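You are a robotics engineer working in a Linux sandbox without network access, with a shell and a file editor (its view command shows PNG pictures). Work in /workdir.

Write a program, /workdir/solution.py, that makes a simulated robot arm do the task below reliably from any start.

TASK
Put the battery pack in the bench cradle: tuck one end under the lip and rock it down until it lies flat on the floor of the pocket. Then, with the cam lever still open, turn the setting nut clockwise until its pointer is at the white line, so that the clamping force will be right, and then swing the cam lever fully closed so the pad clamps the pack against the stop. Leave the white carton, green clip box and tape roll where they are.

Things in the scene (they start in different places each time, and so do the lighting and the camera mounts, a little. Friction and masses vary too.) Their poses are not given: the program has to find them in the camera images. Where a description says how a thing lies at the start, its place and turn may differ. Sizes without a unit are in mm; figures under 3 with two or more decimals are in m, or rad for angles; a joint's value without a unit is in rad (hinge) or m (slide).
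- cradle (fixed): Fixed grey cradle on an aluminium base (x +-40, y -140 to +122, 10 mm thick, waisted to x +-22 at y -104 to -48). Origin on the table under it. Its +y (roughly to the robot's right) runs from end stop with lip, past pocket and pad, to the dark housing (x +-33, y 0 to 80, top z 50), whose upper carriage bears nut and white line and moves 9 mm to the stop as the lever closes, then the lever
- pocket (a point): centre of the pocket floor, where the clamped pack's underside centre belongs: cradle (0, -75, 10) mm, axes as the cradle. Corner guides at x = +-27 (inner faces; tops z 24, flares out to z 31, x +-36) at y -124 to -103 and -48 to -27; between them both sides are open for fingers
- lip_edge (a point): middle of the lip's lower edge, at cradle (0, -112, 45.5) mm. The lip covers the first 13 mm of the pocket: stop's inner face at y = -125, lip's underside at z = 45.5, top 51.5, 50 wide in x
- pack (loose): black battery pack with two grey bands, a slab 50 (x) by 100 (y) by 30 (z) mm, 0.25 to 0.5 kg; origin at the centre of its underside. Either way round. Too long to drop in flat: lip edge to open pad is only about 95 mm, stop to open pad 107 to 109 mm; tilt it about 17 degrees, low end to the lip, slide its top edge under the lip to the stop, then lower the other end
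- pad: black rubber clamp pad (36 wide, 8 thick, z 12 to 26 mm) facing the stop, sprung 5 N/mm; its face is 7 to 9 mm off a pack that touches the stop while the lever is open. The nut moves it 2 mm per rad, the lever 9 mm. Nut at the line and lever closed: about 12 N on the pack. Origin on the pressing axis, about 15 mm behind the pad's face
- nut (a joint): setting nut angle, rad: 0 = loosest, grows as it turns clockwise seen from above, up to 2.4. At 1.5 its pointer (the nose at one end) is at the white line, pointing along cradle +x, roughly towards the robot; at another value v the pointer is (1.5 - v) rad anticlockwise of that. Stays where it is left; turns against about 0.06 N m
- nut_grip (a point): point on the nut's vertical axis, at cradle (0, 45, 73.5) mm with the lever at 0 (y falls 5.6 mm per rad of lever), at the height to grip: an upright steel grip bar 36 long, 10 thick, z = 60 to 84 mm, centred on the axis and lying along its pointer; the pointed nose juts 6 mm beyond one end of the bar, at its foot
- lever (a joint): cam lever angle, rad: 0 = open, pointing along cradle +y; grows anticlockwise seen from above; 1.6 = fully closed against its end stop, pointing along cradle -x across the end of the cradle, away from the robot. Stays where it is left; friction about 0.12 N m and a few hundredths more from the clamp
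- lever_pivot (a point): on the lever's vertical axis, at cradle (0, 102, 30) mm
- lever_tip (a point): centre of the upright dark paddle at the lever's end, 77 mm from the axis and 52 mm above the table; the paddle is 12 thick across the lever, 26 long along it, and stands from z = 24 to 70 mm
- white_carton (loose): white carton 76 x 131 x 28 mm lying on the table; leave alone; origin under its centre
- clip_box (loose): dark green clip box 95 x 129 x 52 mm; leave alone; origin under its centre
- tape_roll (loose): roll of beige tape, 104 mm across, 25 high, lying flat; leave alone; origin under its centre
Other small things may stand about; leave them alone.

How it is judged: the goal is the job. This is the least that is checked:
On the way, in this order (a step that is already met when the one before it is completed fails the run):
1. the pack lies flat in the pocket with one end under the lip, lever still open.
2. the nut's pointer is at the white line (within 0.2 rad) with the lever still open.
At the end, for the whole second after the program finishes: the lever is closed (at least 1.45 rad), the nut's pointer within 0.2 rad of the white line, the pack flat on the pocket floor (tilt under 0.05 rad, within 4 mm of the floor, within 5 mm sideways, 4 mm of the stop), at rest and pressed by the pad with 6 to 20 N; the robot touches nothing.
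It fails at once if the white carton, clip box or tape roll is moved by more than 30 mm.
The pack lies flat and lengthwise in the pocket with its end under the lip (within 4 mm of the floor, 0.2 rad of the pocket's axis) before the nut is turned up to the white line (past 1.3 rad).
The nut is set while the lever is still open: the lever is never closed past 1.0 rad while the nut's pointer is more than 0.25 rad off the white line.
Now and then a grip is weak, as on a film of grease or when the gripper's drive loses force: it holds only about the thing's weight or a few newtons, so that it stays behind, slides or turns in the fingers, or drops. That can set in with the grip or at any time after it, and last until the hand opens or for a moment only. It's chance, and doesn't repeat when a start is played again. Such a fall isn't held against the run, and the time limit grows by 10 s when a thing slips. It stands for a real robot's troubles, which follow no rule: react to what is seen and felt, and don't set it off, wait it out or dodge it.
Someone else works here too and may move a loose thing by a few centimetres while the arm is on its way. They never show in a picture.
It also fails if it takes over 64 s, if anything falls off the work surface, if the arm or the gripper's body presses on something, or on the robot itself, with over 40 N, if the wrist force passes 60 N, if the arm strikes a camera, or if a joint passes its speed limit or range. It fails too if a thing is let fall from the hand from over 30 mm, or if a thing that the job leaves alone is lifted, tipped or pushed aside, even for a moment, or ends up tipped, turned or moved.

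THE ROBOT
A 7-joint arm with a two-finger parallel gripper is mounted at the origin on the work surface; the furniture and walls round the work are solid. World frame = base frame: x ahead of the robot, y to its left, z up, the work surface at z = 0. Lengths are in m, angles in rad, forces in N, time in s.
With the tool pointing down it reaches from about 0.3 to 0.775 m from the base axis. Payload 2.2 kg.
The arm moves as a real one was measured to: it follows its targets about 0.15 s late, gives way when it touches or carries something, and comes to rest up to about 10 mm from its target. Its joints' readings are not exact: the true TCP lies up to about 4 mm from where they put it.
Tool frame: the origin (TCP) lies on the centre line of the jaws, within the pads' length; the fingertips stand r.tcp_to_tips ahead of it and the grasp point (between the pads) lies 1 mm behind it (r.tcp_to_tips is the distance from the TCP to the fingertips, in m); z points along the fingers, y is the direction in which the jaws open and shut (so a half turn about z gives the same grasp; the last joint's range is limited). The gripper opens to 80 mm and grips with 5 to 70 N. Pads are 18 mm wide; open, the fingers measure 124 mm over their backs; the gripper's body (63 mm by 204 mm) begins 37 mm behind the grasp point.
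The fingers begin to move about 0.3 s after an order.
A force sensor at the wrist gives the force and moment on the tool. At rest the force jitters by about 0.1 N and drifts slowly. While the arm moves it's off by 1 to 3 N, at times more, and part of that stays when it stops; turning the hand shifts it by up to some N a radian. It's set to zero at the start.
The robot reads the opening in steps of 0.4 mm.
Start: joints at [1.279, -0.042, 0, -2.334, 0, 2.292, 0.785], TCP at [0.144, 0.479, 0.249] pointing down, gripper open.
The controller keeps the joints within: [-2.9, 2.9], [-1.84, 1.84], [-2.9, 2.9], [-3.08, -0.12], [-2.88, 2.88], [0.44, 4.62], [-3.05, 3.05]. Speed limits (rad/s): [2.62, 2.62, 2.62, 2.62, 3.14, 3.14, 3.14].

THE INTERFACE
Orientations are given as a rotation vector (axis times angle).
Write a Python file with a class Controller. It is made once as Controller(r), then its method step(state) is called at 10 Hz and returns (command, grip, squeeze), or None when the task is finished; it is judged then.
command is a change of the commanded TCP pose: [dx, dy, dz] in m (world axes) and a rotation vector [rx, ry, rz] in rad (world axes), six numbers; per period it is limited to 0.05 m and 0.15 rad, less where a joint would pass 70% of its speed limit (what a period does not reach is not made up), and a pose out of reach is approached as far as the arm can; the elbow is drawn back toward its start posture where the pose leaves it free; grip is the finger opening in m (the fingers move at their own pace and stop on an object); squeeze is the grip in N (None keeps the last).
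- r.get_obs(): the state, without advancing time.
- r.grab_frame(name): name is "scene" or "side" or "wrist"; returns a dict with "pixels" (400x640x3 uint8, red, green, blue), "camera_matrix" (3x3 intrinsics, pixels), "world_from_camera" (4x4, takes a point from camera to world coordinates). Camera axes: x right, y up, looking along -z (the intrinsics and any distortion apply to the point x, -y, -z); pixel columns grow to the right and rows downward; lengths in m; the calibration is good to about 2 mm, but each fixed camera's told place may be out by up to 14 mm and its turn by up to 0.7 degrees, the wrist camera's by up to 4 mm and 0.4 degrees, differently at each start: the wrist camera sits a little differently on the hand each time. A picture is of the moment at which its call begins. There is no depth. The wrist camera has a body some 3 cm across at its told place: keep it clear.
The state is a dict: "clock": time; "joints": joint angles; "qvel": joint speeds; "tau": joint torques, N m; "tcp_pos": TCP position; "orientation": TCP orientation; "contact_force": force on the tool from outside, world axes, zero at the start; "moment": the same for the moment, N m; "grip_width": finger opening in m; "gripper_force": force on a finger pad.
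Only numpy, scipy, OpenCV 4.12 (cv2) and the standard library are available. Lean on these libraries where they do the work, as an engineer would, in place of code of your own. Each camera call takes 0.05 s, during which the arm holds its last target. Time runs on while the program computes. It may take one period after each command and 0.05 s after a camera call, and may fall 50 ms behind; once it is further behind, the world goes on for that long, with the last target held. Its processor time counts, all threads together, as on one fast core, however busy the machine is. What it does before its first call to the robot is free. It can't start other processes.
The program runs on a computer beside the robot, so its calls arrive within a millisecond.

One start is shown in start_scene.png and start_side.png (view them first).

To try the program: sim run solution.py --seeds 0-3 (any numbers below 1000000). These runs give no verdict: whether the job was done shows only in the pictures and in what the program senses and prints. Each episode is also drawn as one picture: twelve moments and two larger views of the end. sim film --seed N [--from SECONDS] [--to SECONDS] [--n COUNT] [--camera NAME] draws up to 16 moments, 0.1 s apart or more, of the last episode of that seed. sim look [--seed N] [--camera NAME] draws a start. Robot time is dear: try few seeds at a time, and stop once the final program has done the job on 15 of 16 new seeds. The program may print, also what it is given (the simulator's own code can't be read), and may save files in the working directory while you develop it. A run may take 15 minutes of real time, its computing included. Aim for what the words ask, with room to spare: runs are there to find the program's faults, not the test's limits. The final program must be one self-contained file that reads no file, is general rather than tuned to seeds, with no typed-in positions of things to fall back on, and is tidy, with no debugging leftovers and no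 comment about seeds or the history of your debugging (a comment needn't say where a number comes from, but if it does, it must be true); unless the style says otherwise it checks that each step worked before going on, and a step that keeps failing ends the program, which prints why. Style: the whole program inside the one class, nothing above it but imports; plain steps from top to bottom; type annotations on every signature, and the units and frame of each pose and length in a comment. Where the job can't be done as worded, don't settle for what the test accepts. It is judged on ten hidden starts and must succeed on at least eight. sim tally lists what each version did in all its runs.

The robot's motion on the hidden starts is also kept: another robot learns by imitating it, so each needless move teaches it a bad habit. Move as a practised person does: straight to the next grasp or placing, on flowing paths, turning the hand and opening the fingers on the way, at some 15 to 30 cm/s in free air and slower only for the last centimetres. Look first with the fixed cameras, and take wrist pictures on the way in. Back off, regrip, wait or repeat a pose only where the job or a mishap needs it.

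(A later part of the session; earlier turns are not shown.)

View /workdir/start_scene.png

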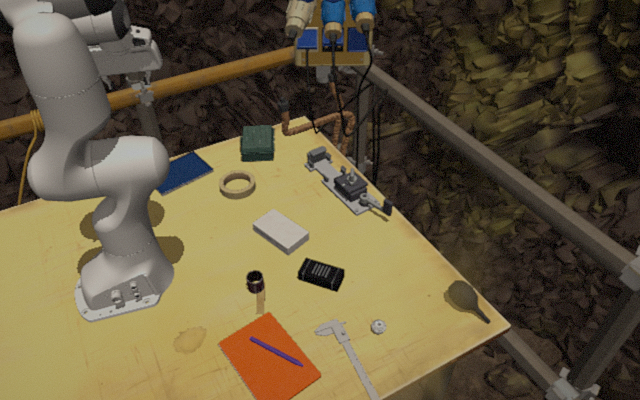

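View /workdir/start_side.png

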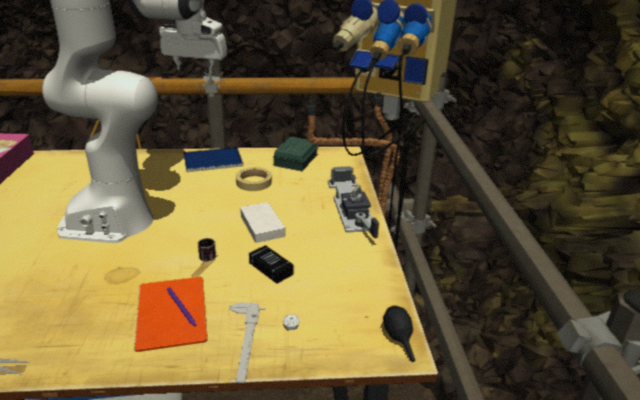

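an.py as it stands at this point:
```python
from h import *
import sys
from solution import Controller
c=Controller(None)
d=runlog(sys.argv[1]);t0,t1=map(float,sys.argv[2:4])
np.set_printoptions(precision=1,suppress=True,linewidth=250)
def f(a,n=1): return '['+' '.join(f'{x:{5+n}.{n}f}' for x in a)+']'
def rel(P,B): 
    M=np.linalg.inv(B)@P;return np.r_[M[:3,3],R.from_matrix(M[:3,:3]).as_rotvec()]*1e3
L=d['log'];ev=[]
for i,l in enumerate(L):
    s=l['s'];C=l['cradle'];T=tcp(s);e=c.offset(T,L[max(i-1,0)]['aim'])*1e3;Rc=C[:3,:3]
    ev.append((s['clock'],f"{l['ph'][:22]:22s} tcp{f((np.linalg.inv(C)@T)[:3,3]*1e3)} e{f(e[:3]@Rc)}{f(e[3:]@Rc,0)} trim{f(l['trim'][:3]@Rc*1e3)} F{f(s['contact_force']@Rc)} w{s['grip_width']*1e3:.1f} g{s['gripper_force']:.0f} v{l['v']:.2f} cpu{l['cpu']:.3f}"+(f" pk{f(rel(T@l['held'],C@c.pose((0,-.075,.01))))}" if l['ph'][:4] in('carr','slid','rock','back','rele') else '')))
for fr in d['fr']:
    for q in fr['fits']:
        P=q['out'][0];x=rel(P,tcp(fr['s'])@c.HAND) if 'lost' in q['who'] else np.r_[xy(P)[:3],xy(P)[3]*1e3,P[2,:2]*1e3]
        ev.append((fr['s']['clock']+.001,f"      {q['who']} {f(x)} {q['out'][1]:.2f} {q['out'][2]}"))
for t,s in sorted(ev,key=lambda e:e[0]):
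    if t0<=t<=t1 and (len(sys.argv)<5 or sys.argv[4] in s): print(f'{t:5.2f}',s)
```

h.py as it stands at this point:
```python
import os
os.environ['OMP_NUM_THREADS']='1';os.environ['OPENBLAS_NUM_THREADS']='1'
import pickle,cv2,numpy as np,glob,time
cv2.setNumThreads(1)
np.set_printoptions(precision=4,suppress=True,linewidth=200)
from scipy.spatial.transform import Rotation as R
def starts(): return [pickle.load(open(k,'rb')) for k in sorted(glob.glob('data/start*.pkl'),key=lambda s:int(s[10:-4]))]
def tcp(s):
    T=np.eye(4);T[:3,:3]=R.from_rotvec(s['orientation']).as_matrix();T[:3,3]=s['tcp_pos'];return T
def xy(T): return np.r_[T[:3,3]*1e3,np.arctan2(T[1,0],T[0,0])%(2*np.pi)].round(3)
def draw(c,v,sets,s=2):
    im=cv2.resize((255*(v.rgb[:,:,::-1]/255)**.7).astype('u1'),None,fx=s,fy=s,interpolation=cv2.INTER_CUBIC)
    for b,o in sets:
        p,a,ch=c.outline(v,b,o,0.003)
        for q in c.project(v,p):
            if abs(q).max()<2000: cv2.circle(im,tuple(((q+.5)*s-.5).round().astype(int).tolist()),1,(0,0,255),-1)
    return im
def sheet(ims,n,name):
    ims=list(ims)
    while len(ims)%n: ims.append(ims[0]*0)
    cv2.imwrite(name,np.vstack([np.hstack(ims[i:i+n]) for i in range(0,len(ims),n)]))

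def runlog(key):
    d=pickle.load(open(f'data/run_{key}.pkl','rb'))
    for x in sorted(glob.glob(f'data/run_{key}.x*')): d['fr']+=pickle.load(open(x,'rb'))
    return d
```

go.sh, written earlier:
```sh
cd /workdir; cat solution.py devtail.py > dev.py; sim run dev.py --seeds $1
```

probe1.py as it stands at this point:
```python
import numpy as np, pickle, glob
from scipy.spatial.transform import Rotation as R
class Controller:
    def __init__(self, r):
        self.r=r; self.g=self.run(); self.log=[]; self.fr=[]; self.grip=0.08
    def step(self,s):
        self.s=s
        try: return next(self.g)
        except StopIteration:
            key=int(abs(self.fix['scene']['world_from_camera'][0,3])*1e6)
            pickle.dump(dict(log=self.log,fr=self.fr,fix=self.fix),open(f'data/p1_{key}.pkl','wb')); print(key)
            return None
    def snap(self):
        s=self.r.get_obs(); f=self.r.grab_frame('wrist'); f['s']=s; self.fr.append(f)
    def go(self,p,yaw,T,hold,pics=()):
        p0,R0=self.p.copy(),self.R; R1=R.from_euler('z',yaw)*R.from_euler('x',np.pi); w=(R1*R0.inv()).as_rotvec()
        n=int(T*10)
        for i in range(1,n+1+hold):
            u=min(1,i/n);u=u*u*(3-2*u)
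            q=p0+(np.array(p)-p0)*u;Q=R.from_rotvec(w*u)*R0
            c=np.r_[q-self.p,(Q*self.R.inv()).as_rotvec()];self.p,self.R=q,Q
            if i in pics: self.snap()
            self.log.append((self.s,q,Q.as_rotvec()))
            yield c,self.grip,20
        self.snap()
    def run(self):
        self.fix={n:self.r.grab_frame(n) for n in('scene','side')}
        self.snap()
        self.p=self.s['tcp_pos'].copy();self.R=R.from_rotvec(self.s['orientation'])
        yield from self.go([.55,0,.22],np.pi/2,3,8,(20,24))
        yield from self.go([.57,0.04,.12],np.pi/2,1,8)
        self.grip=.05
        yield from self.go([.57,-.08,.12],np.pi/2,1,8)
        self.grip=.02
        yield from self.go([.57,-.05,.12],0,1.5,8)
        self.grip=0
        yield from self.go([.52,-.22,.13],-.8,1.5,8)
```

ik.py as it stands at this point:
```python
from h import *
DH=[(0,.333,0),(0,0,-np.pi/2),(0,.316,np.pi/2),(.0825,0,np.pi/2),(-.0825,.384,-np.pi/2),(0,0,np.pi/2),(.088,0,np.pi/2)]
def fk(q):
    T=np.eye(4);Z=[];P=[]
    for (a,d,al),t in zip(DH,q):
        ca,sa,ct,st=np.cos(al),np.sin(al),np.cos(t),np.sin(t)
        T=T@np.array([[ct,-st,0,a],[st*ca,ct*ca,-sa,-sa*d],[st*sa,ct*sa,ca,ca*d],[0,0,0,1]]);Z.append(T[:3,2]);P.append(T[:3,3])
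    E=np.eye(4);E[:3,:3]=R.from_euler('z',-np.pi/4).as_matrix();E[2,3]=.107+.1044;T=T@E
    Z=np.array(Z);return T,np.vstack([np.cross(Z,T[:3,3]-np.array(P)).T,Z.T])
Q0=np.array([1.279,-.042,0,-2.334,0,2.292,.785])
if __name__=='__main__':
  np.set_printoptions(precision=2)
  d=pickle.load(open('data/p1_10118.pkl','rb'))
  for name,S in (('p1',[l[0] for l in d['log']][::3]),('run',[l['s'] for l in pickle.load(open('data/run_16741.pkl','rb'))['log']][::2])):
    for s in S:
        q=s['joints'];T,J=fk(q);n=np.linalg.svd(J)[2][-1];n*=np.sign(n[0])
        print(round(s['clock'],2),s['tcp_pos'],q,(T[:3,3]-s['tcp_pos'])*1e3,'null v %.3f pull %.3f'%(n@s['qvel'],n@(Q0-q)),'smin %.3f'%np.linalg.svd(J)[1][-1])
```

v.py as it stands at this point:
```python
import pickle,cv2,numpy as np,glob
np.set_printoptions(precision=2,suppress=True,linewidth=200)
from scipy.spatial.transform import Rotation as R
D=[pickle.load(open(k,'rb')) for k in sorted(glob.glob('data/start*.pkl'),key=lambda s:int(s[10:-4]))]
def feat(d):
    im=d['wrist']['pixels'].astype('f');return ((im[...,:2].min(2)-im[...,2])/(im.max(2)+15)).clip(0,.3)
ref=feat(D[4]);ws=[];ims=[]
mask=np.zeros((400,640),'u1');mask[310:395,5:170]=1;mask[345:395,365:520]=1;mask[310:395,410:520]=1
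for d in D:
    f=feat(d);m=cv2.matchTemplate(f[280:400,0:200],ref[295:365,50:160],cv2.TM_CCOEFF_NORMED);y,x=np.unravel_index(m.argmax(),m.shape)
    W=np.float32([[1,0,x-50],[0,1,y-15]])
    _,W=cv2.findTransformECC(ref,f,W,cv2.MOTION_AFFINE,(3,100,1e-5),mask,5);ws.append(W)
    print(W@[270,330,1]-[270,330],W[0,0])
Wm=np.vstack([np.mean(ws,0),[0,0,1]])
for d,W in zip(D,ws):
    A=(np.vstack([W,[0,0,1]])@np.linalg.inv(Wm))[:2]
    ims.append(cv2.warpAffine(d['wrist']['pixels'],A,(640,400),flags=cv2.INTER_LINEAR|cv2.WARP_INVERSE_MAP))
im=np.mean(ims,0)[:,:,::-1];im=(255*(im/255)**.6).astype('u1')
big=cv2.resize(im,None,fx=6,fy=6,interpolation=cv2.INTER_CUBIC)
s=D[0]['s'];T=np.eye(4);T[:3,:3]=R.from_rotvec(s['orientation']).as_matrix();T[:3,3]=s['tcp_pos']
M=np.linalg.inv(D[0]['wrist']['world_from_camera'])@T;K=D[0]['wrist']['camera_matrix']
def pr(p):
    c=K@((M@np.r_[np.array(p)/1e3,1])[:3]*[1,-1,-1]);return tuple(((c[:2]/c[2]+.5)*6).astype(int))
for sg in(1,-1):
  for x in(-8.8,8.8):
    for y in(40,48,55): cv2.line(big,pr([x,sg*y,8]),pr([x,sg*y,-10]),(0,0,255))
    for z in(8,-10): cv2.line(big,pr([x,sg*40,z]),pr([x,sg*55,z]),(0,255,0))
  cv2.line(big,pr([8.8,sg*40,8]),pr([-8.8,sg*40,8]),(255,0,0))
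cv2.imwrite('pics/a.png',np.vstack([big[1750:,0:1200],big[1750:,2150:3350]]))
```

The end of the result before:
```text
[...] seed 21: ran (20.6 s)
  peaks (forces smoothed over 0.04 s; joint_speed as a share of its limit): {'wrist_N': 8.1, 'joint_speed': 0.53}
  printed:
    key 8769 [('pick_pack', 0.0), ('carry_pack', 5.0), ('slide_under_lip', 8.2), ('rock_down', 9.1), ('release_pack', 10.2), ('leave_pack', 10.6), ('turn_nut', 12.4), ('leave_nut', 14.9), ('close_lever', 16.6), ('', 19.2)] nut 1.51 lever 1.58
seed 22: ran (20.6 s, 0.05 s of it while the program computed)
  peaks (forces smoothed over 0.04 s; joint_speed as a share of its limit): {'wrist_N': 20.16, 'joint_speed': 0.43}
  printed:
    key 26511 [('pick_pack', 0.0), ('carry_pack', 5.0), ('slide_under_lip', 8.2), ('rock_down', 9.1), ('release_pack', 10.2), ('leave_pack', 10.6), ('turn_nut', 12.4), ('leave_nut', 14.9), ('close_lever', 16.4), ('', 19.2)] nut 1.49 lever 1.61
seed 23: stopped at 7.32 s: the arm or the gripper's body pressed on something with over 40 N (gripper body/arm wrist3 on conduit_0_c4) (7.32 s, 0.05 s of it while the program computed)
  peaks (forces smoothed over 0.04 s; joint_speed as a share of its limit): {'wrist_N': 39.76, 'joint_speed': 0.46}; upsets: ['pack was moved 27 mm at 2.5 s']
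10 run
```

```bash
cd /workdir; ls -t pics | head -12; python3 an.py 26511 3 20 tcp | awk '{match($0,/F\[[^]]*\]/); s=substr($0,RSTART+2,RLENGTH-3); split(s,a," "); if (a[1]^2+a[2]^2+a[3]^2>45) print}' | cut -c1-220; sim film --seed 23 --from 6.2 --to 7.3 --n 4 --camera side;  sim film --seed 14 --from 6 --to 36 --n 16 --camera side
```

```text
film_50_23.png
film_50_22.png
film_50_21.png
film_50_20.png
film_50_19.png
film_50_18.png
film_50_17.png
film_50_16.png
film_50_15.png
film_50_14.png
film_40_12.png
a.png
 4.30 pick_pack/travel       tcp[ -55.5  256.8   34.7] e[   0.1   -0.8   10.0][   -0    -2     1] trim[  -1.2    0.6   -0.4] F[   1.9   -2.5    8.8] w68.0 g0 v0.03 cpu0.005
 4.40 pick_pack/close_finger tcp[ -57.5  257.0   34.4] e[  -1.9   -0.6   10.5][   -5     4    -1] trim[  -0.9    0.5    1.3] F[   2.3   -1.6   17.2] w68.0 g0 v0.00 cpu0.003
 4.50 pick_pack/close_finger tcp[ -58.0  256.8   34.3] e[  -2.4   -0.7   10.4][   -8     6    -2] trim[  -0.8    0.4    3.0] F[   1.7   -0.5   17.5] w68.0 g0 v0.00 cpu0.003
 4.60 pick_pack/close_finger tcp[ -58.0  256.8   34.4] e[  -2.4   -0.8   10.5][   -8     6    -2] trim[  -0.7    0.4    4.3] F[   0.9   -0.1   14.8] w68.0 g0 v0.00 cpu0.003
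 4.70 pick_pack/close_finger tcp[ -57.9  256.8   34.4] e[  -2.4   -0.7   10.5][   -7     5    -2] trim[  -0.7    0.4    5.5] F[   0.3    0.3   13.3] w68.0 g0 v0.00 cpu0.003
 4.80 pick_pack/close_finger tcp[ -57.8  256.9   34.4] e[  -2.2   -0.7   10.5][   -7     3    -2] trim[  -0.6    0.4    6.6] F[   0.3   -0.2   12.7] w62.0 g0 v0.00 cpu0.003
 4.90 pick_pack/close_finger tcp[ -57.7  256.9   34.4] e[  -2.2   -0.7   10.5][   -6     2    -2] trim[  -0.6    0.4    7.5] F[   0.1    0.1   11.1] w52.2 g0 v0.00 cpu0.003
 5.00 carry_pack/travel      tcp[ -57.7  256.9   34.4] e[  -2.1   -0.7   10.5][   -6     1    -3] trim[  -0.6    0.4    7.7] F[  -0.2   -0.0   10.1] w49.1 g60 v0.07 cpu0.039 pk[ -55.6  333.0   -8.0   -0.3    0.2 -977.3]
13.60 turn_nut/travel        tcp[  -0.5   44.6   75.5] e[  -0.5   -0.1    0.5][    2     2   215] trim[   0.0    0.8    0.7] F[  -5.0   -0.2   -6.6] w9.8 g30 v0.23 cpu0.005
18.35 close_lever/hold       tcp[ -74.3  116.0   58.5] e[   3.0    6.3    0.5][    1    -1   -16] trim[  -0.3    0.9    0.2] F[   1.3    6.6   -0.1] w0.4 g3 v0.00 cpu0.004
18.45 close_lever/travel     tcp[ -74.3  116.0   58.6] e[   2.9    6.3    0.6][    1    -1    -9] trim[  -0.2    1.1    0.2] F[   1.0    6.7   -0.4] w0.4 g3 v0.07 cpu0.006
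picture: /workdir/pics/part_1_23.png
picture: /workdir/pics/part_2_14.png
```

View /workdir/pics/part_1_23.png

View /workdir/pics/part_2_14.png

View /workdir/pics/film_50_23.png

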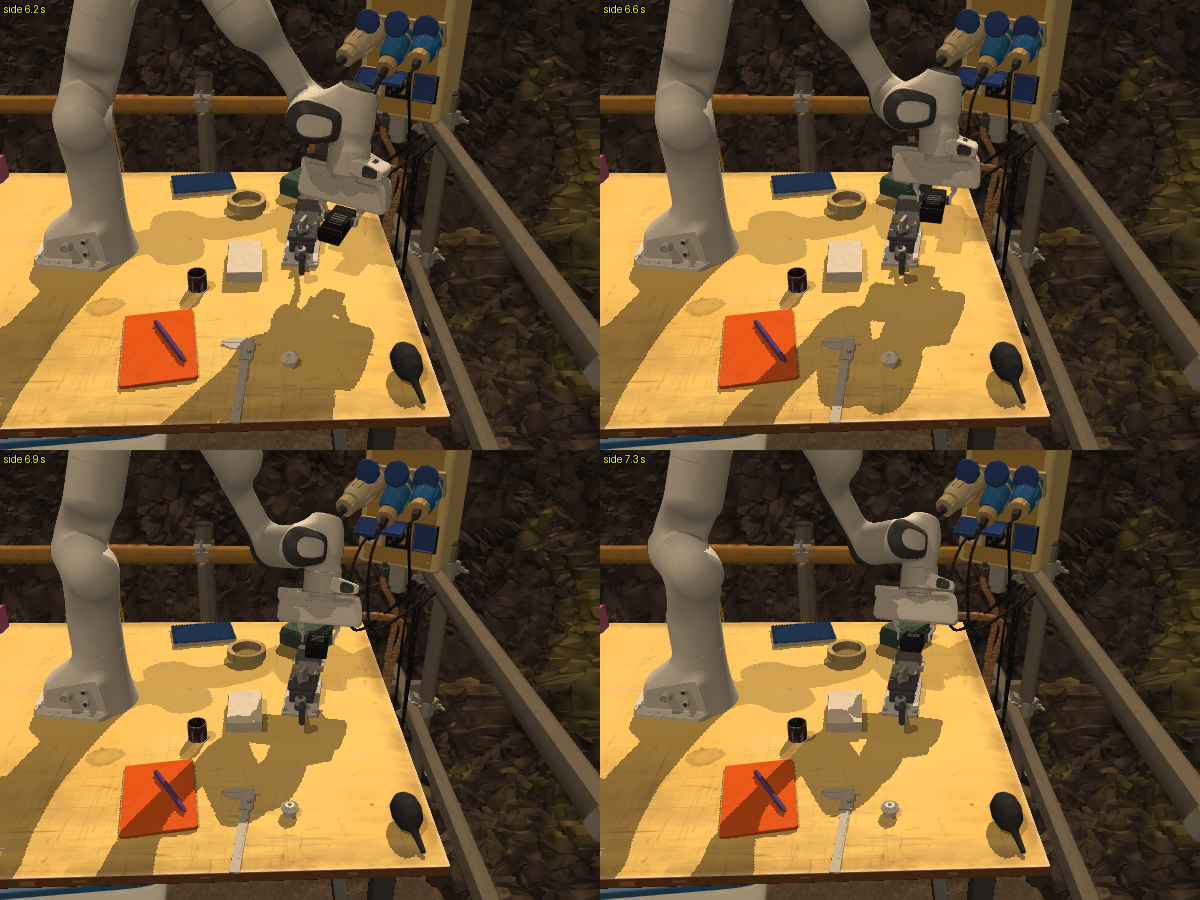

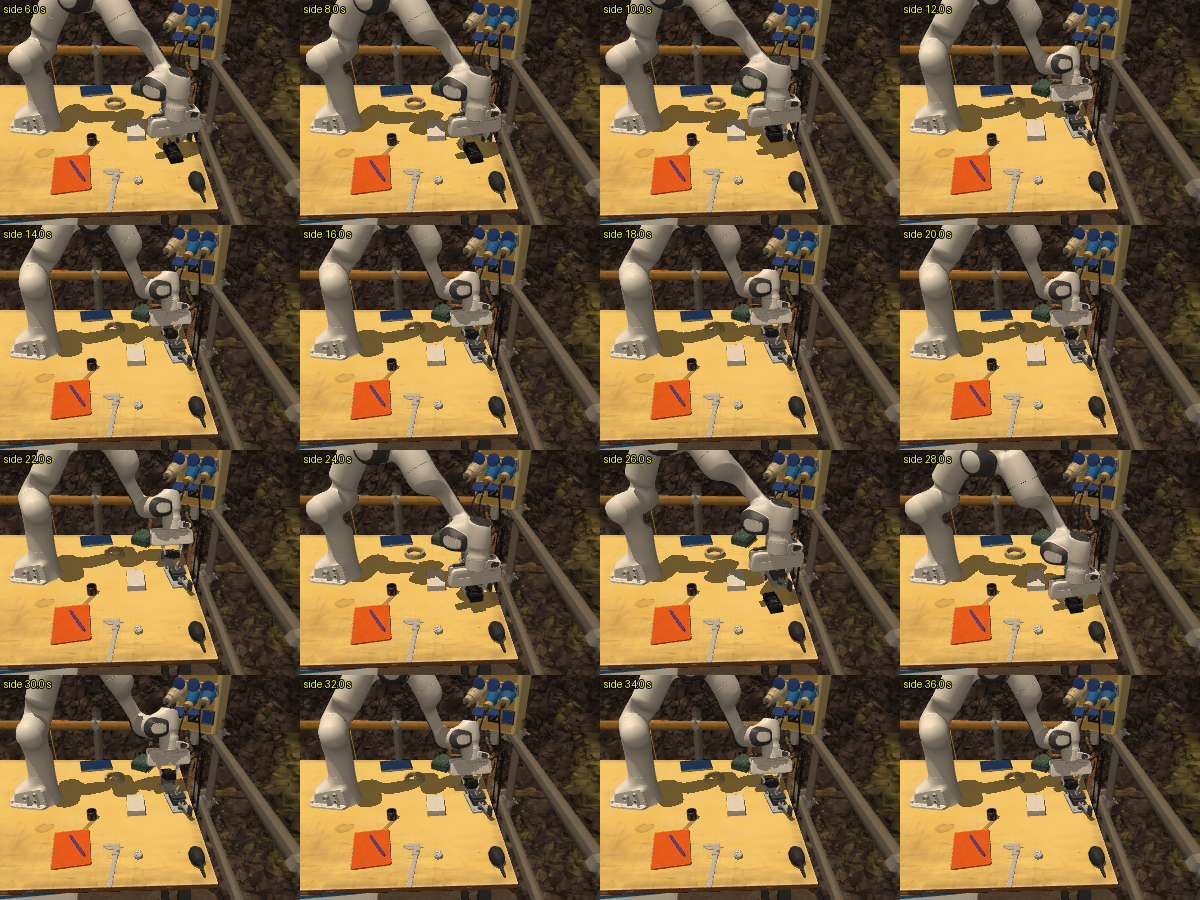

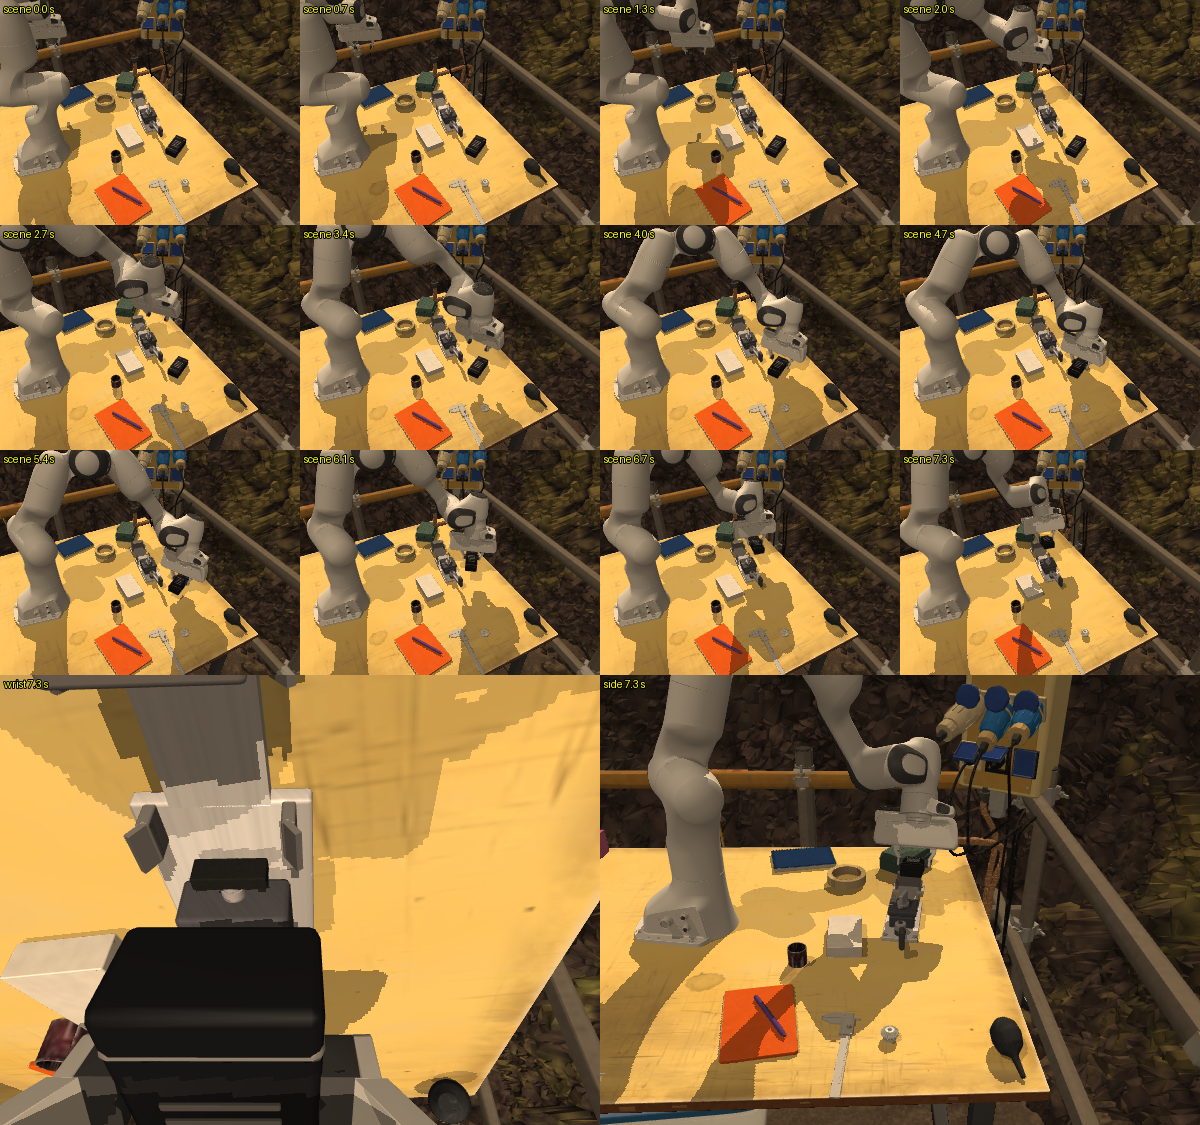

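```bash
cd /workdir; cat > probe2.py <<'E'
exec(open('probe1.py').read().split("    def run")[0]+'''    def run(self):
        self.fix={n:self.r.grab_frame(n) for n in('scene','side')}
        self.snap()
        self.p=self.s['tcp_pos'].copy();self.R=R.from_rotvec(self.s['orientation'])
        yield from self.go([.30,.30,.27],1.2,1.2,3)
        yield from self.go([.36,.19,.27],1.4,.8,3)
        yield from self.go([.33,.16,.16],1.57,.8,3)
''')
E
python3 - <<'E'
exec(open('/workdir/probe2.py').read().replace("exec(","open('/workdir/probe2b.py','w').write(",1).replace("open('probe1.py')","open('/workdir/probe1.py')"))
E
sed -i 's/p1_/p2_/' probe2b.py; sim run probe2b.py --seeds 2 | head -4; cat > v.py <<'E'
from h import *
a=pickle.load(open('data/p2_10118.pkl','rb'))['fr'];b=pickle.load(open('data/p1_10118.pkl','rb'))['fr']
sheet([(255*(f['pixels'][:,:,::-1]/255)**.7).astype('u1') for f in a[1:]+b[1:2]],2,'pics/a.png')
E
python3 v.py
```

View /workdir/pics/a.png

```text
seed 2: ran (5.3 s)
  peaks (forces smoothed over 0.04 s; joint_speed as a share of its limit): {'wrist_N': 1.42, 'joint_speed': 0.26}
  printed:
    10118
```

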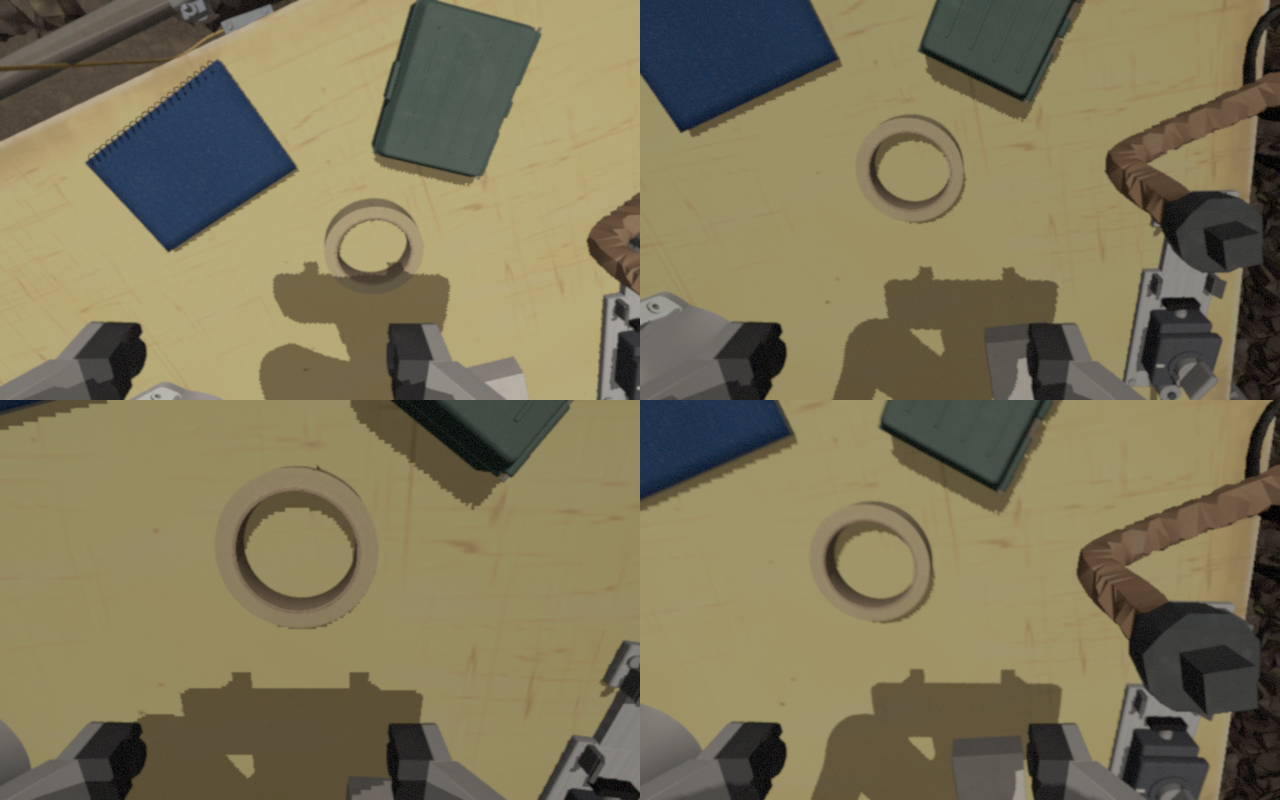

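```bash
cd /workdir && cat -n solution.py | sed -n 1,430p
```

```bash
cd /workdir && cat -n solution.py | sed -n 430,900p
```

```bash
cd /workdir && cat go.sh devtail.py ed.py h.py t6.py an.py; ls; sim tally | tail -30
```

```text
     1	from collections.abc import Callable, Generator, Sequence
     2	from itertools import product
     3	from types import SimpleNamespace
     4	from typing import Any
     5	
     6	import cv2
     7	import numpy as np
     8	from scipy.interpolate import BSpline
     9	from scipy.spatial.transform import Rotation
    10	
    11	
    12	class Controller:
    13	    """Tucks the battery pack into the cradle, sets the nut and closes the lever.
    14	
    15	    Lengths are in m, angles in rad, forces in N and times in s, unless marked otherwise.
    16	    A pose is a 4x4 matrix, in the world frame unless its comment names another.
    17	    Things are found by fitting the outlines of box models to the edges in the pictures.
    18	    """
    19	
    20	    Pose = np.ndarray
    21	    Box = tuple[np.ndarray, np.ndarray, float, int]  # centre pose, half sizes, edge radius, finish
    22	    Model = Callable[[Pose], list[Box]]
    23	    Route = list[tuple[Pose, float]]  # TCP poses that shape a path, each with a speed in m/s
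    24	    Order = tuple[np.ndarray, float, float]  # command, finger opening, squeeze
    25	    Steps = Generator[Order, None, Any]
    26	
    27	    # Finishes and how they look (log brightness, yellowness). A MASK box only hides things.
    28	    TABLE, METAL, GREY, DARK, BLACK, MASK = range(6)
    29	    LOOKS = np.array([[0, 1], [0, 0], [-0.45, 0], [-0.8, 0], [-1.3, 0], [0, 0]])
    30	    # A box's twelve edges, as the direction from its centre to each edge's middle.
    31	    EDGES = np.array([np.roll((0, a, b), k) for k in range(3) for a in (1, -1) for b in (1, -1)])
    32	
    33	    # Tool axes in the frame of the thing held: fingers down, jaws along x, camera towards -y.
    34	    HAND = np.array([[0.0, -1, 0, 0], [-1, 0, 0, 0], [0, 0, -1, 0], [0, 0, 0, 1]])
    35	    # Heights of the TCP above the pack's underside (first) or the table (the others).
    36	    PACK_GRIP_Z, NUT_GRIP_Z, LEVER_PUSH_Z, CARRY_Z = 0.022, 0.075, 0.058, 0.118
    37	    # Cradle frame.
    38	    STOP_Y, FLOOR_Z, NUT_Y, PIVOT_Y, PADDLE_RADIUS = -0.125, 0.010, 0.045, 0.102, 0.077
    39	    NUT_SET, LEVER_CLOSED, NUT_ANGLES = 1.5, 1.6, np.linspace(0, 2.4, 81)
    40	    PUSH_OFFSET = 0.015  # TCP to the paddle's middle plane while the fingers push it
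    41	    PACK_WEIGHT = 3.7
    42	    # Finger openings.
    43	    PACK_OPENING, NUT_OPENING = 0.068, 0.036
    44	    # Speeds in m/s, acceleration in m/s^2; on a path one rad of turn counts as TURN_LENGTH m.
    45	    FAST, BRISK, SLOW, ACCELERATION, TURN_LENGTH = 0.30, 0.16, 0.05, 0.7, 0.18
    46	    PERIOD, LAG, DAMPING_LAG = 0.1, 0.19, 0.12
    47	    ARC_RADIUS = 0.47
    48	    # The arm's links: length (m), twist (quarter turns), rise (m).
    49	    LINKS = ((0, 0, 0.333), (0, -1, 0), (0, 1, 0.316), (0.0825, 1, 0), (-0.0825, -1, 0.384), (0, 1, 0), (0.088, 1, 0))
    50	    # Fitted to free moves of the arm: N m/rad, N/m and N m/rad, N m.
    51	    JOINT_STIFFNESS = np.array([113, 50, 51, 88, 95, 59, 14.2])
    52	    JOINT_DAMPING = np.array([20.4, 8.4, 7.9, 17.2, 9.7, 6.6, 1.6])
    53	    JOINT_FRICTION = np.array([1.25, 1.34, 0.57, 1.66, 1.72, 1.92, 0.42])
    54	    TOOL_STIFFNESS, TOOL_DAMPING = np.repeat((540, 10), 3), np.repeat((19, 1.6), 3)
    55	    USUAL_ERROR = np.repeat((0.025, 0.15), 3)
    56	
    57	    def __init__(self, r: Any) -> None:
    58	        self.r = r
    59	        self.job = self.do_job()
    60	        self.state: dict[str, Any] = {}
    61	        self.opening, self.squeeze = 0.08, 60.0
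    62	        self.aim = self.sent = np.eye(4)  # TCP pose wanted, and TCP pose last commanded
    63	        self.aims: list[tuple[float, np.ndarray]] = []  # the last few aims, each with the time it was due
    64	        self.load, self.span = 0.0, 0.1
    65	        self.trim = np.zeros(6)  # world shift and turn that make up for the arm's friction and sag
    66	        self.speed = 0.0  # along the path, m/s
    67	        self.anchored = False  # the fingers hold something that cannot shift
    68	        self.camera_error = np.zeros(3)  # told minus true place of the wrist camera, tool frame
    69	        self.cradle = self.pack = np.eye(4)
    70	        self.carton = np.eye(4)  # cradle frame
    71	        self.cradle_seen = self.pack_seen = False  # by the wrist camera
    72	        self.grasp = np.eye(4)  # TCP pose chosen for gripping, pack frame
    73	        self.held = np.eye(4)  # pose of the gripped pack, tool frame
    74	        self.nut, self.lever = 0.6, 0.0  # joint angles
    75	        self.nut_votes = np.zeros_like(self.NUT_ANGLES)
    76	
    77	    def step(self, state: dict[str, Any]) -> Order | None:
    78	        self.state = state
    79	        try:
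    80	            return next(self.job, None)
    81	        except RuntimeError as reason:
    82	            print(f"Stopped: {reason}")
    83	            return None
    84	
    85	    # ------------------------------------------------------------------ the job
    86	
    87	    def do_job(self) -> Steps:
    88	        self.aim = self.sent = self.tcp()
    89	        self.aims = [(self.state["clock"], self.aim)]
    90	        self.calibrate_wrist_camera()
    91	        self.survey()
    92	
    93	        for _ in range(5):
    94	            if (yield from self.place_pack()) and (yield from self.leave_pack()):
    95	                break
    96	            yield from self.recover_pack()
    97	        else:
    98	            raise RuntimeError("the pack could not be seated in the pocket")
    99	
   100	        for _ in range(4):
   101	            yield from self.turn_nut()
   102	            if (yield from self.leave_nut()):
   103	                break
   104	            yield from self.travel(lambda: self.route_down_to(self.nut_grip(self.nut), 0.05))
   105	        else:
   106	            raise RuntimeError("the nut could not be turned to the white line")
   107	
   108	        for _ in range(3):
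   109	            if (yield from self.close_lever()):
   110	                return
   111	            yield from self.travel(lambda: self.route_down_to(self.lever_push(self.lever, 0.014), 0.05))
   112	        raise RuntimeError("the lever could not be closed")
   113	
   114	    def place_pack(self) -> Steps:
   115	        """Picks the pack up, carries it over, tucks it in and lets go."""
   116	        if self.is_seated(self.pack):
   117	            return True
   118	        if not (yield from self.pick_pack()):
   119	            return False
   120	        if not (yield from (self.back_out() if self.in_pocket() else self.carry_pack())):
   121	            return False
   122	        for _ in range(3):
   123	            if (yield from self.slide_under_lip()) and (yield from self.rock_down()):
   124	                yield from self.release_pack()
   125	                return True
   126	            if not (yield from self.back_out()):
   127	                break
   128	        return False
   129	
   130	    def pick_pack(self) -> Steps:
   131	        """Goes to the pack, following it with the wrist camera, and grips it by its sides."""
   132	        self.squeeze = 60.0
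   133	        self.choose_grasp()
   134	        arc = self.arc_to(self.pack @ self.grasp)
   135	        hover = np.clip(self.aim[2, 3] - self.pack[2, 3] - 0.05, 0.05, 0.16)
   136	        misses = 0
   137	
   138	        def watch() -> bool:
   139	            nonlocal misses
   140	            away = np.linalg.norm(self.tcp()[:3, 3] - self.pack[:3, 3])
   141	            if 0.055 < away < 0.3 and self.in_sight(self.pack, (0, -0.02, 0.03)):
   142	                view, before = self.look(), self.pack
   143	                misses = 0 if self.sight_pack(view) else misses + 1
   144	                moved = np.linalg.norm(self.pack[:3, 3] - before[:3, 3]) > 0.006
   145	                if moved:
   146	                    self.choose_grasp()
   147	                self.sight_nut(view, [])
   148	                return (misses > 2 and away < 0.14) or (moved and away < 0.09)
   149	            if not self.cradle_seen and self.in_sight(self.cradle, [(0, -0.12, 0.05), (0, 0.05, 0.05)]):
   150	                self.sight_cradle(self.look(), self.pack_boxes(self.pack))
   151	            return False
   152	
   153	        if not (yield from self.travel(lambda: arc + self.route_down_to(self.pack @ self.grasp, hover), watch)):
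   154	            return False
   155	        yield from self.close_fingers()
   156	        self.held = np.linalg.inv(self.tcp()) @ self.pack
   157	        self.held[1, 3] = 0
   158	        self.picked_at, self.misses = self.aim, 0
   159	        return self.holds_pack()
   160	
   161	    def carry_pack(self) -> Steps:
   162	        """Brings the pack past the nut and down into the pocket."""
   163	        start, gripped, self.load = self.aim, self.held, self.PACK_WEIGHT
   164	        x, y, _ = self.apply(np.linalg.inv(self.cradle), start[:3, 3])
   165	
   166	        def route() -> Controller.Route:
   167	            lift = [(self.raised(start, 0.03), self.BRISK),
   168	                    (self.raised(start, max(self.CARRY_Z - start[2, 3], 0.05)), self.FAST)]
   169	            if y > 0.05:
   170	                lift.append((self.hand_at(self.cradle, (0.09 if x > -0.03 else -0.09, 0.02, self.CARRY_Z)), self.FAST))
   171	            return [*lift, (self.tucked(0.021, 0.068, 0.33), self.BRISK), *self.route_into_pocket()]
   172	
   173	        def watch() -> bool:
   174	            if self.pack_lost():
   175	                return True
   176	            slip = self.offset(self.held, gripped)
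   177	            slipping = np.linalg.norm(slip[:3]) > 0.004 or np.linalg.norm(slip[3:]) > 0.1
   178	            return slipping and np.linalg.norm(self.tcp()[:3, 3] - start[:3, 3]) < 0.1
   179	
   180	        return (yield from self.travel(route, watch)) and self.cradle_seen
   181	
   182	    def slide_under_lip(self) -> Steps:
   183	        """Slides the tilted pack's low end between the guides and under the lip, up to the stop."""
   184	        def at_stop() -> bool:
   185	            return self.toe()[1] < (0.005 if self.state["contact_force"] @ self.cradle[:3, 1] > 3 else 0.001)
   186	
   187	        yield from self.wait_for(lambda: abs(self.toe()[0]) < 0.0015, 8)
   188	        yield from self.travel(lambda: [(self.tucked(0.012, 0.001, 0.32), 0.04), (self.tucked(-0.002, 0.001, 0.27), 0.025)])
   189	        return (yield from self.wait_for(at_stop, 10)) and self.holds_pack()
   190	
   191	    def rock_down(self) -> Steps:
   192	        """Lowers the other end past the pad to the floor, leaning lightly on the stop."""
   193	        def caught() -> bool:
   194	            return self.state["contact_force"][2] > 6 and self.tail_height() > 0.01
   195	
   196	        route = [(self.tucked(-0.0015, 0.0005, tilt), self.SLOW) for tilt in (0.18, 0.09, 0)]
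   197	        return ((yield from self.travel(lambda: route, caught))
   198	                and (yield from self.wait_for(lambda: self.tail_height() < 0.003, 5)))
   199	
   200	    def back_out(self) -> Steps:
   201	        """Draws the pack from under the lip, lifts it enough to see how it is held, and lowers it again."""
   202	        self.load = self.PACK_WEIGHT
   203	        gap = min(self.toe()[1] + 0.003, 0.021)
   204	        out = [(self.tucked(gap, 0.002, 0.3), 0.08), (self.tucked(0.021, 0.002, 0.35), 0.08), (self.tucked(0.021, 0.03, 0.35), 0.08)]
   205	        return ((yield from self.travel(lambda: out, lambda: not self.holds_pack()))
   206	                and (yield from self.travel(self.route_into_pocket, self.pack_lost)))
   207	
   208	    def release_pack(self) -> Steps:
   209	        self.anchored = True
   210	        yield from self.open_fingers(self.PACK_OPENING)
   211	        self.anchored = False
   212	
   213	    def leave_pack(self) -> Steps:
   214	        """Moves on to the nut, checking on the way that the pack lies flat under the lip."""
   215	        start, verdicts = self.aim, []
   216	        self.pack = self.pocket()
   217	
   218	        def route() -> Controller.Route:
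   219	            rise = [(self.raised(start, 0.03), self.BRISK), (self.raised(start, 0.12 - start[2, 3]), self.FAST)]
   220	            return (rise if start[2, 3] < 0.08 else []) + self.route_down_to(self.nut_grip(self.nut), 0.05)
   221	
   222	        def watch() -> bool:
   223	            if self.tcp()[2, 3] > 0.07:
   224	                view = self.look()
   225	                if True in verdicts:
   226	                    self.opening = self.NUT_OPENING
   227	                    self.sight_cradle(view, self.pack_boxes(self.pack))
   228	                else:
   229	                    verdicts.append(self.sight_seated(view))
   230	                self.sight_nut(view, [])
   231	            return verdicts.count(False) > 3
   232	
   233	        return (yield from self.travel(route, watch)) and True in verdicts
   234	
   235	    def recover_pack(self) -> Steps:
   236	        """After a mishap: sets the pack down if it is still in the hand, then finds where it lies."""
   237	        if self.holds_pack():
   238	            yield from self.set_pack_down()
   239	        self.opening, self.load = self.PACK_OPENING, 0.0
   240	        yield from self.wait_for(lambda: self.state["grip_width"] > 0.054, 10)
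   241	        for camera in (None, "scene", "side"):
   242	            if camera:
   243	                self.pack = self.search_table(self.look(camera), self.pack_boxes)[0]
   244	            start, place = self.aim, self.pack[:3, 3]
   245	            above = self.shifted(self.hand_at(self.pose(place * (1, 1, 0)), (0, 0, 0.15), np.arctan2(-start[0, 0], start[1, 0]) + np.pi), np.zeros(6))
   246	            yield from self.travel(lambda: [(self.raised(start, max(0.13 - start[2, 3], 0)), self.BRISK), (above, self.FAST)])
   247	            yield from self.hold(1)
   248	            if self.find_fallen_pack(self.look()):
   249	                return
   250	        raise RuntimeError("the pack is lost, or lies where it cannot be gripped")
   251	
   252	    def set_pack_down(self) -> Steps:
   253	        """Lowers the pack where it was picked up until it rests there, and lets go."""
   254	        start, goal = self.aim, self.picked_at
   255	        hover = np.clip(start[2, 3] - goal[2, 3], 0.03, 0.1)
   256	        route = [(self.raised(goal, hover), self.BRISK), (self.raised(goal, 0.015), self.SLOW), (goal, self.SLOW)]
   257	        if np.linalg.norm(start[:2, 3] - goal[:2, 3]) > 0.04:
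   258	            route[:1] = [(self.raised(pose, self.CARRY_Z + 0.02 - pose[2, 3]), self.FAST) for pose in (start, goal)]
   259	        yield from self.travel(lambda: route, lambda: self.state["contact_force"][2] > 4)
   260	        self.pack = goal @ np.linalg.inv(self.grasp)
   261	        yield from self.release_pack()
   262	
   263	    def turn_nut(self) -> Steps:
   264	        """Grips the nut's bar and turns it until it points at the white line."""
   265	        self.squeeze = 30.0
   266	        yield from self.close_fingers()
   267	        self.anchored = True
   268	        yield from self.travel(lambda: [(self.nut_grip(self.NUT_SET), self.FAST)])
   269	        if self.state["grip_width"] > 0.0112:  # the bar stayed behind and prised the jaws apart
   270	            yield from self.open_fingers(self.NUT_OPENING)
   271	            yield from self.close_fingers()
   272	        yield from self.open_fingers(self.NUT_OPENING)
   273	        self.anchored = False
   274	
   275	    def leave_nut(self) -> Steps:
   276	        """Moves on to behind the lever's paddle, checking on the way that the nut is set."""
   277	        start, readings = self.aim, []
   278	        self.nut_votes = np.zeros_like(self.nut_votes)
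   279	
   280	        def route() -> Controller.Route:
   281	            behind = self.lever_push(self.lever, 0.016)
   282	            return [(self.raised(start, 0.015), self.BRISK), (self.raised(start, 0.055), self.BRISK),
   283	                    (self.raised(behind, 0.065), self.FAST), (behind, self.BRISK)]
   284	
   285	        def watch() -> bool:
   286	            _, y, z = self.apply(np.linalg.inv(self.cradle), self.tcp()[:3, 3])
   287	            if y < 0.075:
   288	                if z > 0.088:
   289	                    view = self.look()
   290	                    self.sight_cradle(view, self.pack_boxes(self.pack))
   291	                    self.sight_nut(view, [])
   292	                    if self.refine_nut(view):
   293	                        readings.append(self.nut)
   294	                return False
   295	            self.nut = np.median(readings or self.nut)
   296	            is_set = (readings or self.nut_votes.any()) and abs(self.nut - self.NUT_SET) < 0.13
   297	            self.opening = 0.0 if is_set else self.NUT_OPENING
   298	            return not is_set
   299	
   300	        return (yield from self.travel(route, watch))
   301	
   302	    def close_lever(self) -> Steps:
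   303	        """Pushes the paddle round to its end stop with the side of the shut fingers, and lifts clear."""
   304	        angles = np.linspace(self.lever, self.LEVER_CLOSED, 7)[:-1]
   305	        yield from self.travel(lambda: [(self.lever_push(angle), self.FAST) for angle in angles]
   306	                               + [(self.lever_push(self.LEVER_CLOSED, -0.005), self.SLOW)])
   307	        yield from self.hold(2)
   308	        x, y, _ = self.apply(np.linalg.inv(self.lever_pose(0)), self.tcp()[:3, 3])
   309	        self.lever = min(np.arctan2(-x, y) + np.arctan2(self.PUSH_OFFSET, self.PADDLE_RADIUS), self.LEVER_CLOSED)
   310	        back = self.lever_push(self.lever, 0.01)
   311	        yield from self.travel(lambda: [(back, self.BRISK), (self.raised(back, 0.05), self.BRISK)])
   312	        view = self.look()
   313	        self.sight_cradle(view, self.pack_boxes(self.pack))
   314	        self.sight_lever(view, self.lever - 0.5, self.lever + 0.1)
   315	        return self.lever > self.LEVER_CLOSED - 0.08
   316	
   317	    # ------------------------------------------------------------------ poses of the task
   318	
   319	    def hand_at(self, frame: Pose, place: Sequence[float], turn: float = 0.0) -> Pose:
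   320	        """TCP pose pointing down at a place in a frame, turned about that frame's z."""
   321	        return frame @ self.pose(place, (0, 0, turn)) @ self.HAND
   322	
   323	    def tucked(self, gap: float, lift: float, tilt: float) -> Pose:
   324	        """TCP pose that holds the pack tilted, its low end gap off the stop and lift off the floor."""
   325	        heel = self.pose((0, self.STOP_Y + gap + 0.03 * np.sin(tilt), self.FLOOR_Z + lift), (tilt, 0, 0))
   326	        return self.cradle @ heel @ self.pose((0, 0.05, 0)) @ np.linalg.inv(self.held)
   327	
   328	    def pocket(self) -> Pose:
   329	        """Where the pack belongs."""
   330	        return self.cradle @ self.pose((0, self.STOP_Y + 0.051, self.FLOOR_Z))
   331	
   332	    def toe(self) -> np.ndarray:
   333	        """Middle of the top edge at the held pack's low end: from the foot of the stop, cradle axes."""
   334	        edge = self.apply(np.linalg.inv(self.cradle) @ self.tcp() @ self.held, (0, -0.05, 0.03))
   335	        return edge - (0, self.STOP_Y, self.FLOOR_Z)
   336	
   337	    def tail_height(self) -> float:
   338	        """How far the held pack's other end is above its low end."""
   339	        return 0.1 * (self.tcp() @ self.held)[2, 1]
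   340	
   341	    def in_pocket(self) -> bool:
   342	        """Whether the held pack already lies along the pocket with its end below the lip."""
   343	        x, y, z = self.toe()
   344	        return abs(x) < 0.006 and 0 < y + 0.004 < 0.03 and z < 0.04 and self.pack[:3, 1] @ self.cradle[:3, 1] > 0.9
   345	
   346	    def is_seated(self, pack: Pose) -> bool:
   347	        error = np.linalg.inv(self.pocket()) @ pack
   348	        return bool((np.abs(error[:3, 3]) < (0.005, 0.009, 0.004)).all() and np.abs(error[2, :2]).max() < 0.06)
   349	
   350	    def route_into_pocket(self) -> Route:
   351	        """The last corners of the carry: the pack ends tilted, its low end near the floor and short of the lip."""
   352	        return [(self.tucked(0.021, 0.03, 0.35), 0.08), (self.tucked(0.021, 0.003, 0.35), 0.035)]
   353	
   354	    def holds_pack(self) -> bool:
   355	        return abs(self.state["grip_width"] - 0.05) < 0.004
   356	
   357	    def route_down_to(self, goal: Pose, hover: float) -> Route:
   358	        """Corners that come down on the goal from hover m above it, the last bit along the fingers."""
   359	        return [(self.raised(goal, hover), self.FAST if hover > 0.1 else self.BRISK),
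   360	                (goal @ self.pose((0, 0, -max(0.4 * hover, 0.03))), 0.14), (goal @ self.pose((0, 0, -0.012)), 0.09), (goal, self.SLOW)]
   361	
   362	    def nut_grip(self, angle: float) -> Pose:
   363	        return self.hand_at(self.nut_pose(angle), (0, 0, self.NUT_GRIP_Z), -np.pi / 2)
   364	
   365	    def lever_push(self, angle: float, gap: float = 0.0) -> Pose:
   366	        """TCP pose with the side of the fingers gap m behind the paddle."""
   367	        return self.hand_at(self.lever_pose(angle), (self.PUSH_OFFSET + gap, self.PADDLE_RADIUS, self.LEVER_PUSH_Z), -np.pi / 2)
   368	
   369	    def nut_pose(self, angle: float) -> Pose:
   370	        """Frame on the table under the nut's axis, with x along the pointer."""
   371	        return self.cradle @ self.pose((0, self.NUT_Y - 0.0056 * self.lever, 0), (0, 0, self.NUT_SET - angle))
   372	
   373	    def lever_pose(self, angle: float) -> Pose:
   374	        """Frame on the table under the lever's axis, with y along the lever."""
   375	        return self.cradle @ self.pose((0, self.PIVOT_Y, 0), (0, 0, angle))
   376	
   377	    def handier_way_round(self, pack: Pose) -> Pose:
   378	        """The pack's pose or its half turn, whichever keeps the last joint further from its limits."""
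   379	        camera_side = -pack[:2, 1]
   380	        bearing = np.arctan2(pack[1, 3], pack[0, 3]) + 1.7
   381	        return pack if camera_side @ (np.cos(bearing), np.sin(bearing)) > 0 else pack @ self.pose(turn=(0, 0, np.pi))
   382	
   383	    def choose_grasp(self) -> None:
   384	        """Grips as near upright and central, and opens as wide, as the cradle and the carton leave room for."""
   385	        grid = np.stack(np.meshgrid(np.linspace(-1, 1, 7), np.linspace(-1, 1, 9), (0, 1)), -1).reshape(-1, 3)
   386	        obstacles = np.vstack([self.apply(frame, grid * half) for frame, half, _, _
   387	                               in self.fixture_boxes() + self.carton_boxes(self.cradle @ self.carton)])
   388	        obstacles = obstacles[np.linalg.norm(obstacles - self.pack[:3, 3], axis=1) < 0.16]
   389	        best = -np.inf
   390	        for shift, pitch in product((0, -0.007, 0.007, -0.014, 0.014), (0, -0.15, 0.15, -0.3, 0.25)):
   391	            grasp = self.pose((0, shift, self.PACK_GRIP_Z), (pitch, 0, 0)) @ self.HAND
   392	            x, y, z = self.apply(np.linalg.inv(self.pack @ grasp), obstacles).T
   393	            body = np.max([abs(x) - 0.032, abs(y) - 0.102, z + 0.038], 0).min(initial=0.008)
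   394	            for opening in (self.PACK_OPENING, 0.058):
   395	                fingers = np.max([abs(x) - 0.01, abs(y) - opening / 2 - 0.016, z - 0.008], 0).min(initial=0.008)
   396	                merit = min(body, fingers) - 0.1 * abs(shift) - 0.01 * abs(pitch) + 0.3 * opening
   397	                if merit > best:
   398	                    best, self.grasp, self.opening = merit, grasp, opening
   399	
   400	    def arc_to(self, goal: Pose) -> Route:
   401	        """Corners that sweep a long way round the base at arm's length; cutting across would twist the shoulder."""
   402	        first, last = (np.arctan2(pose[1, 3], pose[0, 3]) for pose in (self.aim, goal))
   403	        if abs(last - first) < 1.0:
   404	            return []
   405	        arc = []
   406	        for share, drop in ((0.35, 0.0), (0.7, 0.02)):
   407	            corner, bearing = self.shifted(self.aim, share * self.offset(goal, self.aim)), first + share * (last - first)
   408	            corner[:3, 3] = self.ARC_RADIUS * np.cos(bearing), self.ARC_RADIUS * np.sin(bearing), self.aim[2, 3] - drop
   409	            arc.append((corner, self.FAST))
   410	        return arc
   411	
   412	    # ------------------------------------------------------------------ moving
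   413	
   414	    def travel(self, route: Callable[[], Route], watch: Callable[[], bool] = lambda: False) -> Steps:
   415	        """Follows a spline shaped by the route, which may shift on the way as more is seen.
   416	
   417	        Returns True at the route's end, or False as soon as watch() asks to break off or the hand is blocked.
   418	        """
   419	        start, weights = self.aim, np.repeat((1, self.TURN_LENGTH), 3)
   420	        grid, done, corners, clock = np.linspace(0, 1, 200), 0.0, None, self.state["clock"]
   421	        while done < 1:
   422	            if watch() or np.linalg.norm(self.state["contact_force"]) > 25:
   423	                return False
   424	            now = self.r.get_obs()["clock"]
   425	            self.span, clock = np.clip(now - clock, self.PERIOD, 0.16), now
   426	
   427	            poses, speeds = zip(*route())
   428	            wanted = np.array([self.offset(pose, start) for pose in (start, *poses)])
   429	            slew = 0.12 * self.span / weights
   430	            corners = wanted if corners is None else corners + np.clip(wanted - corners, -slew, slew)
```

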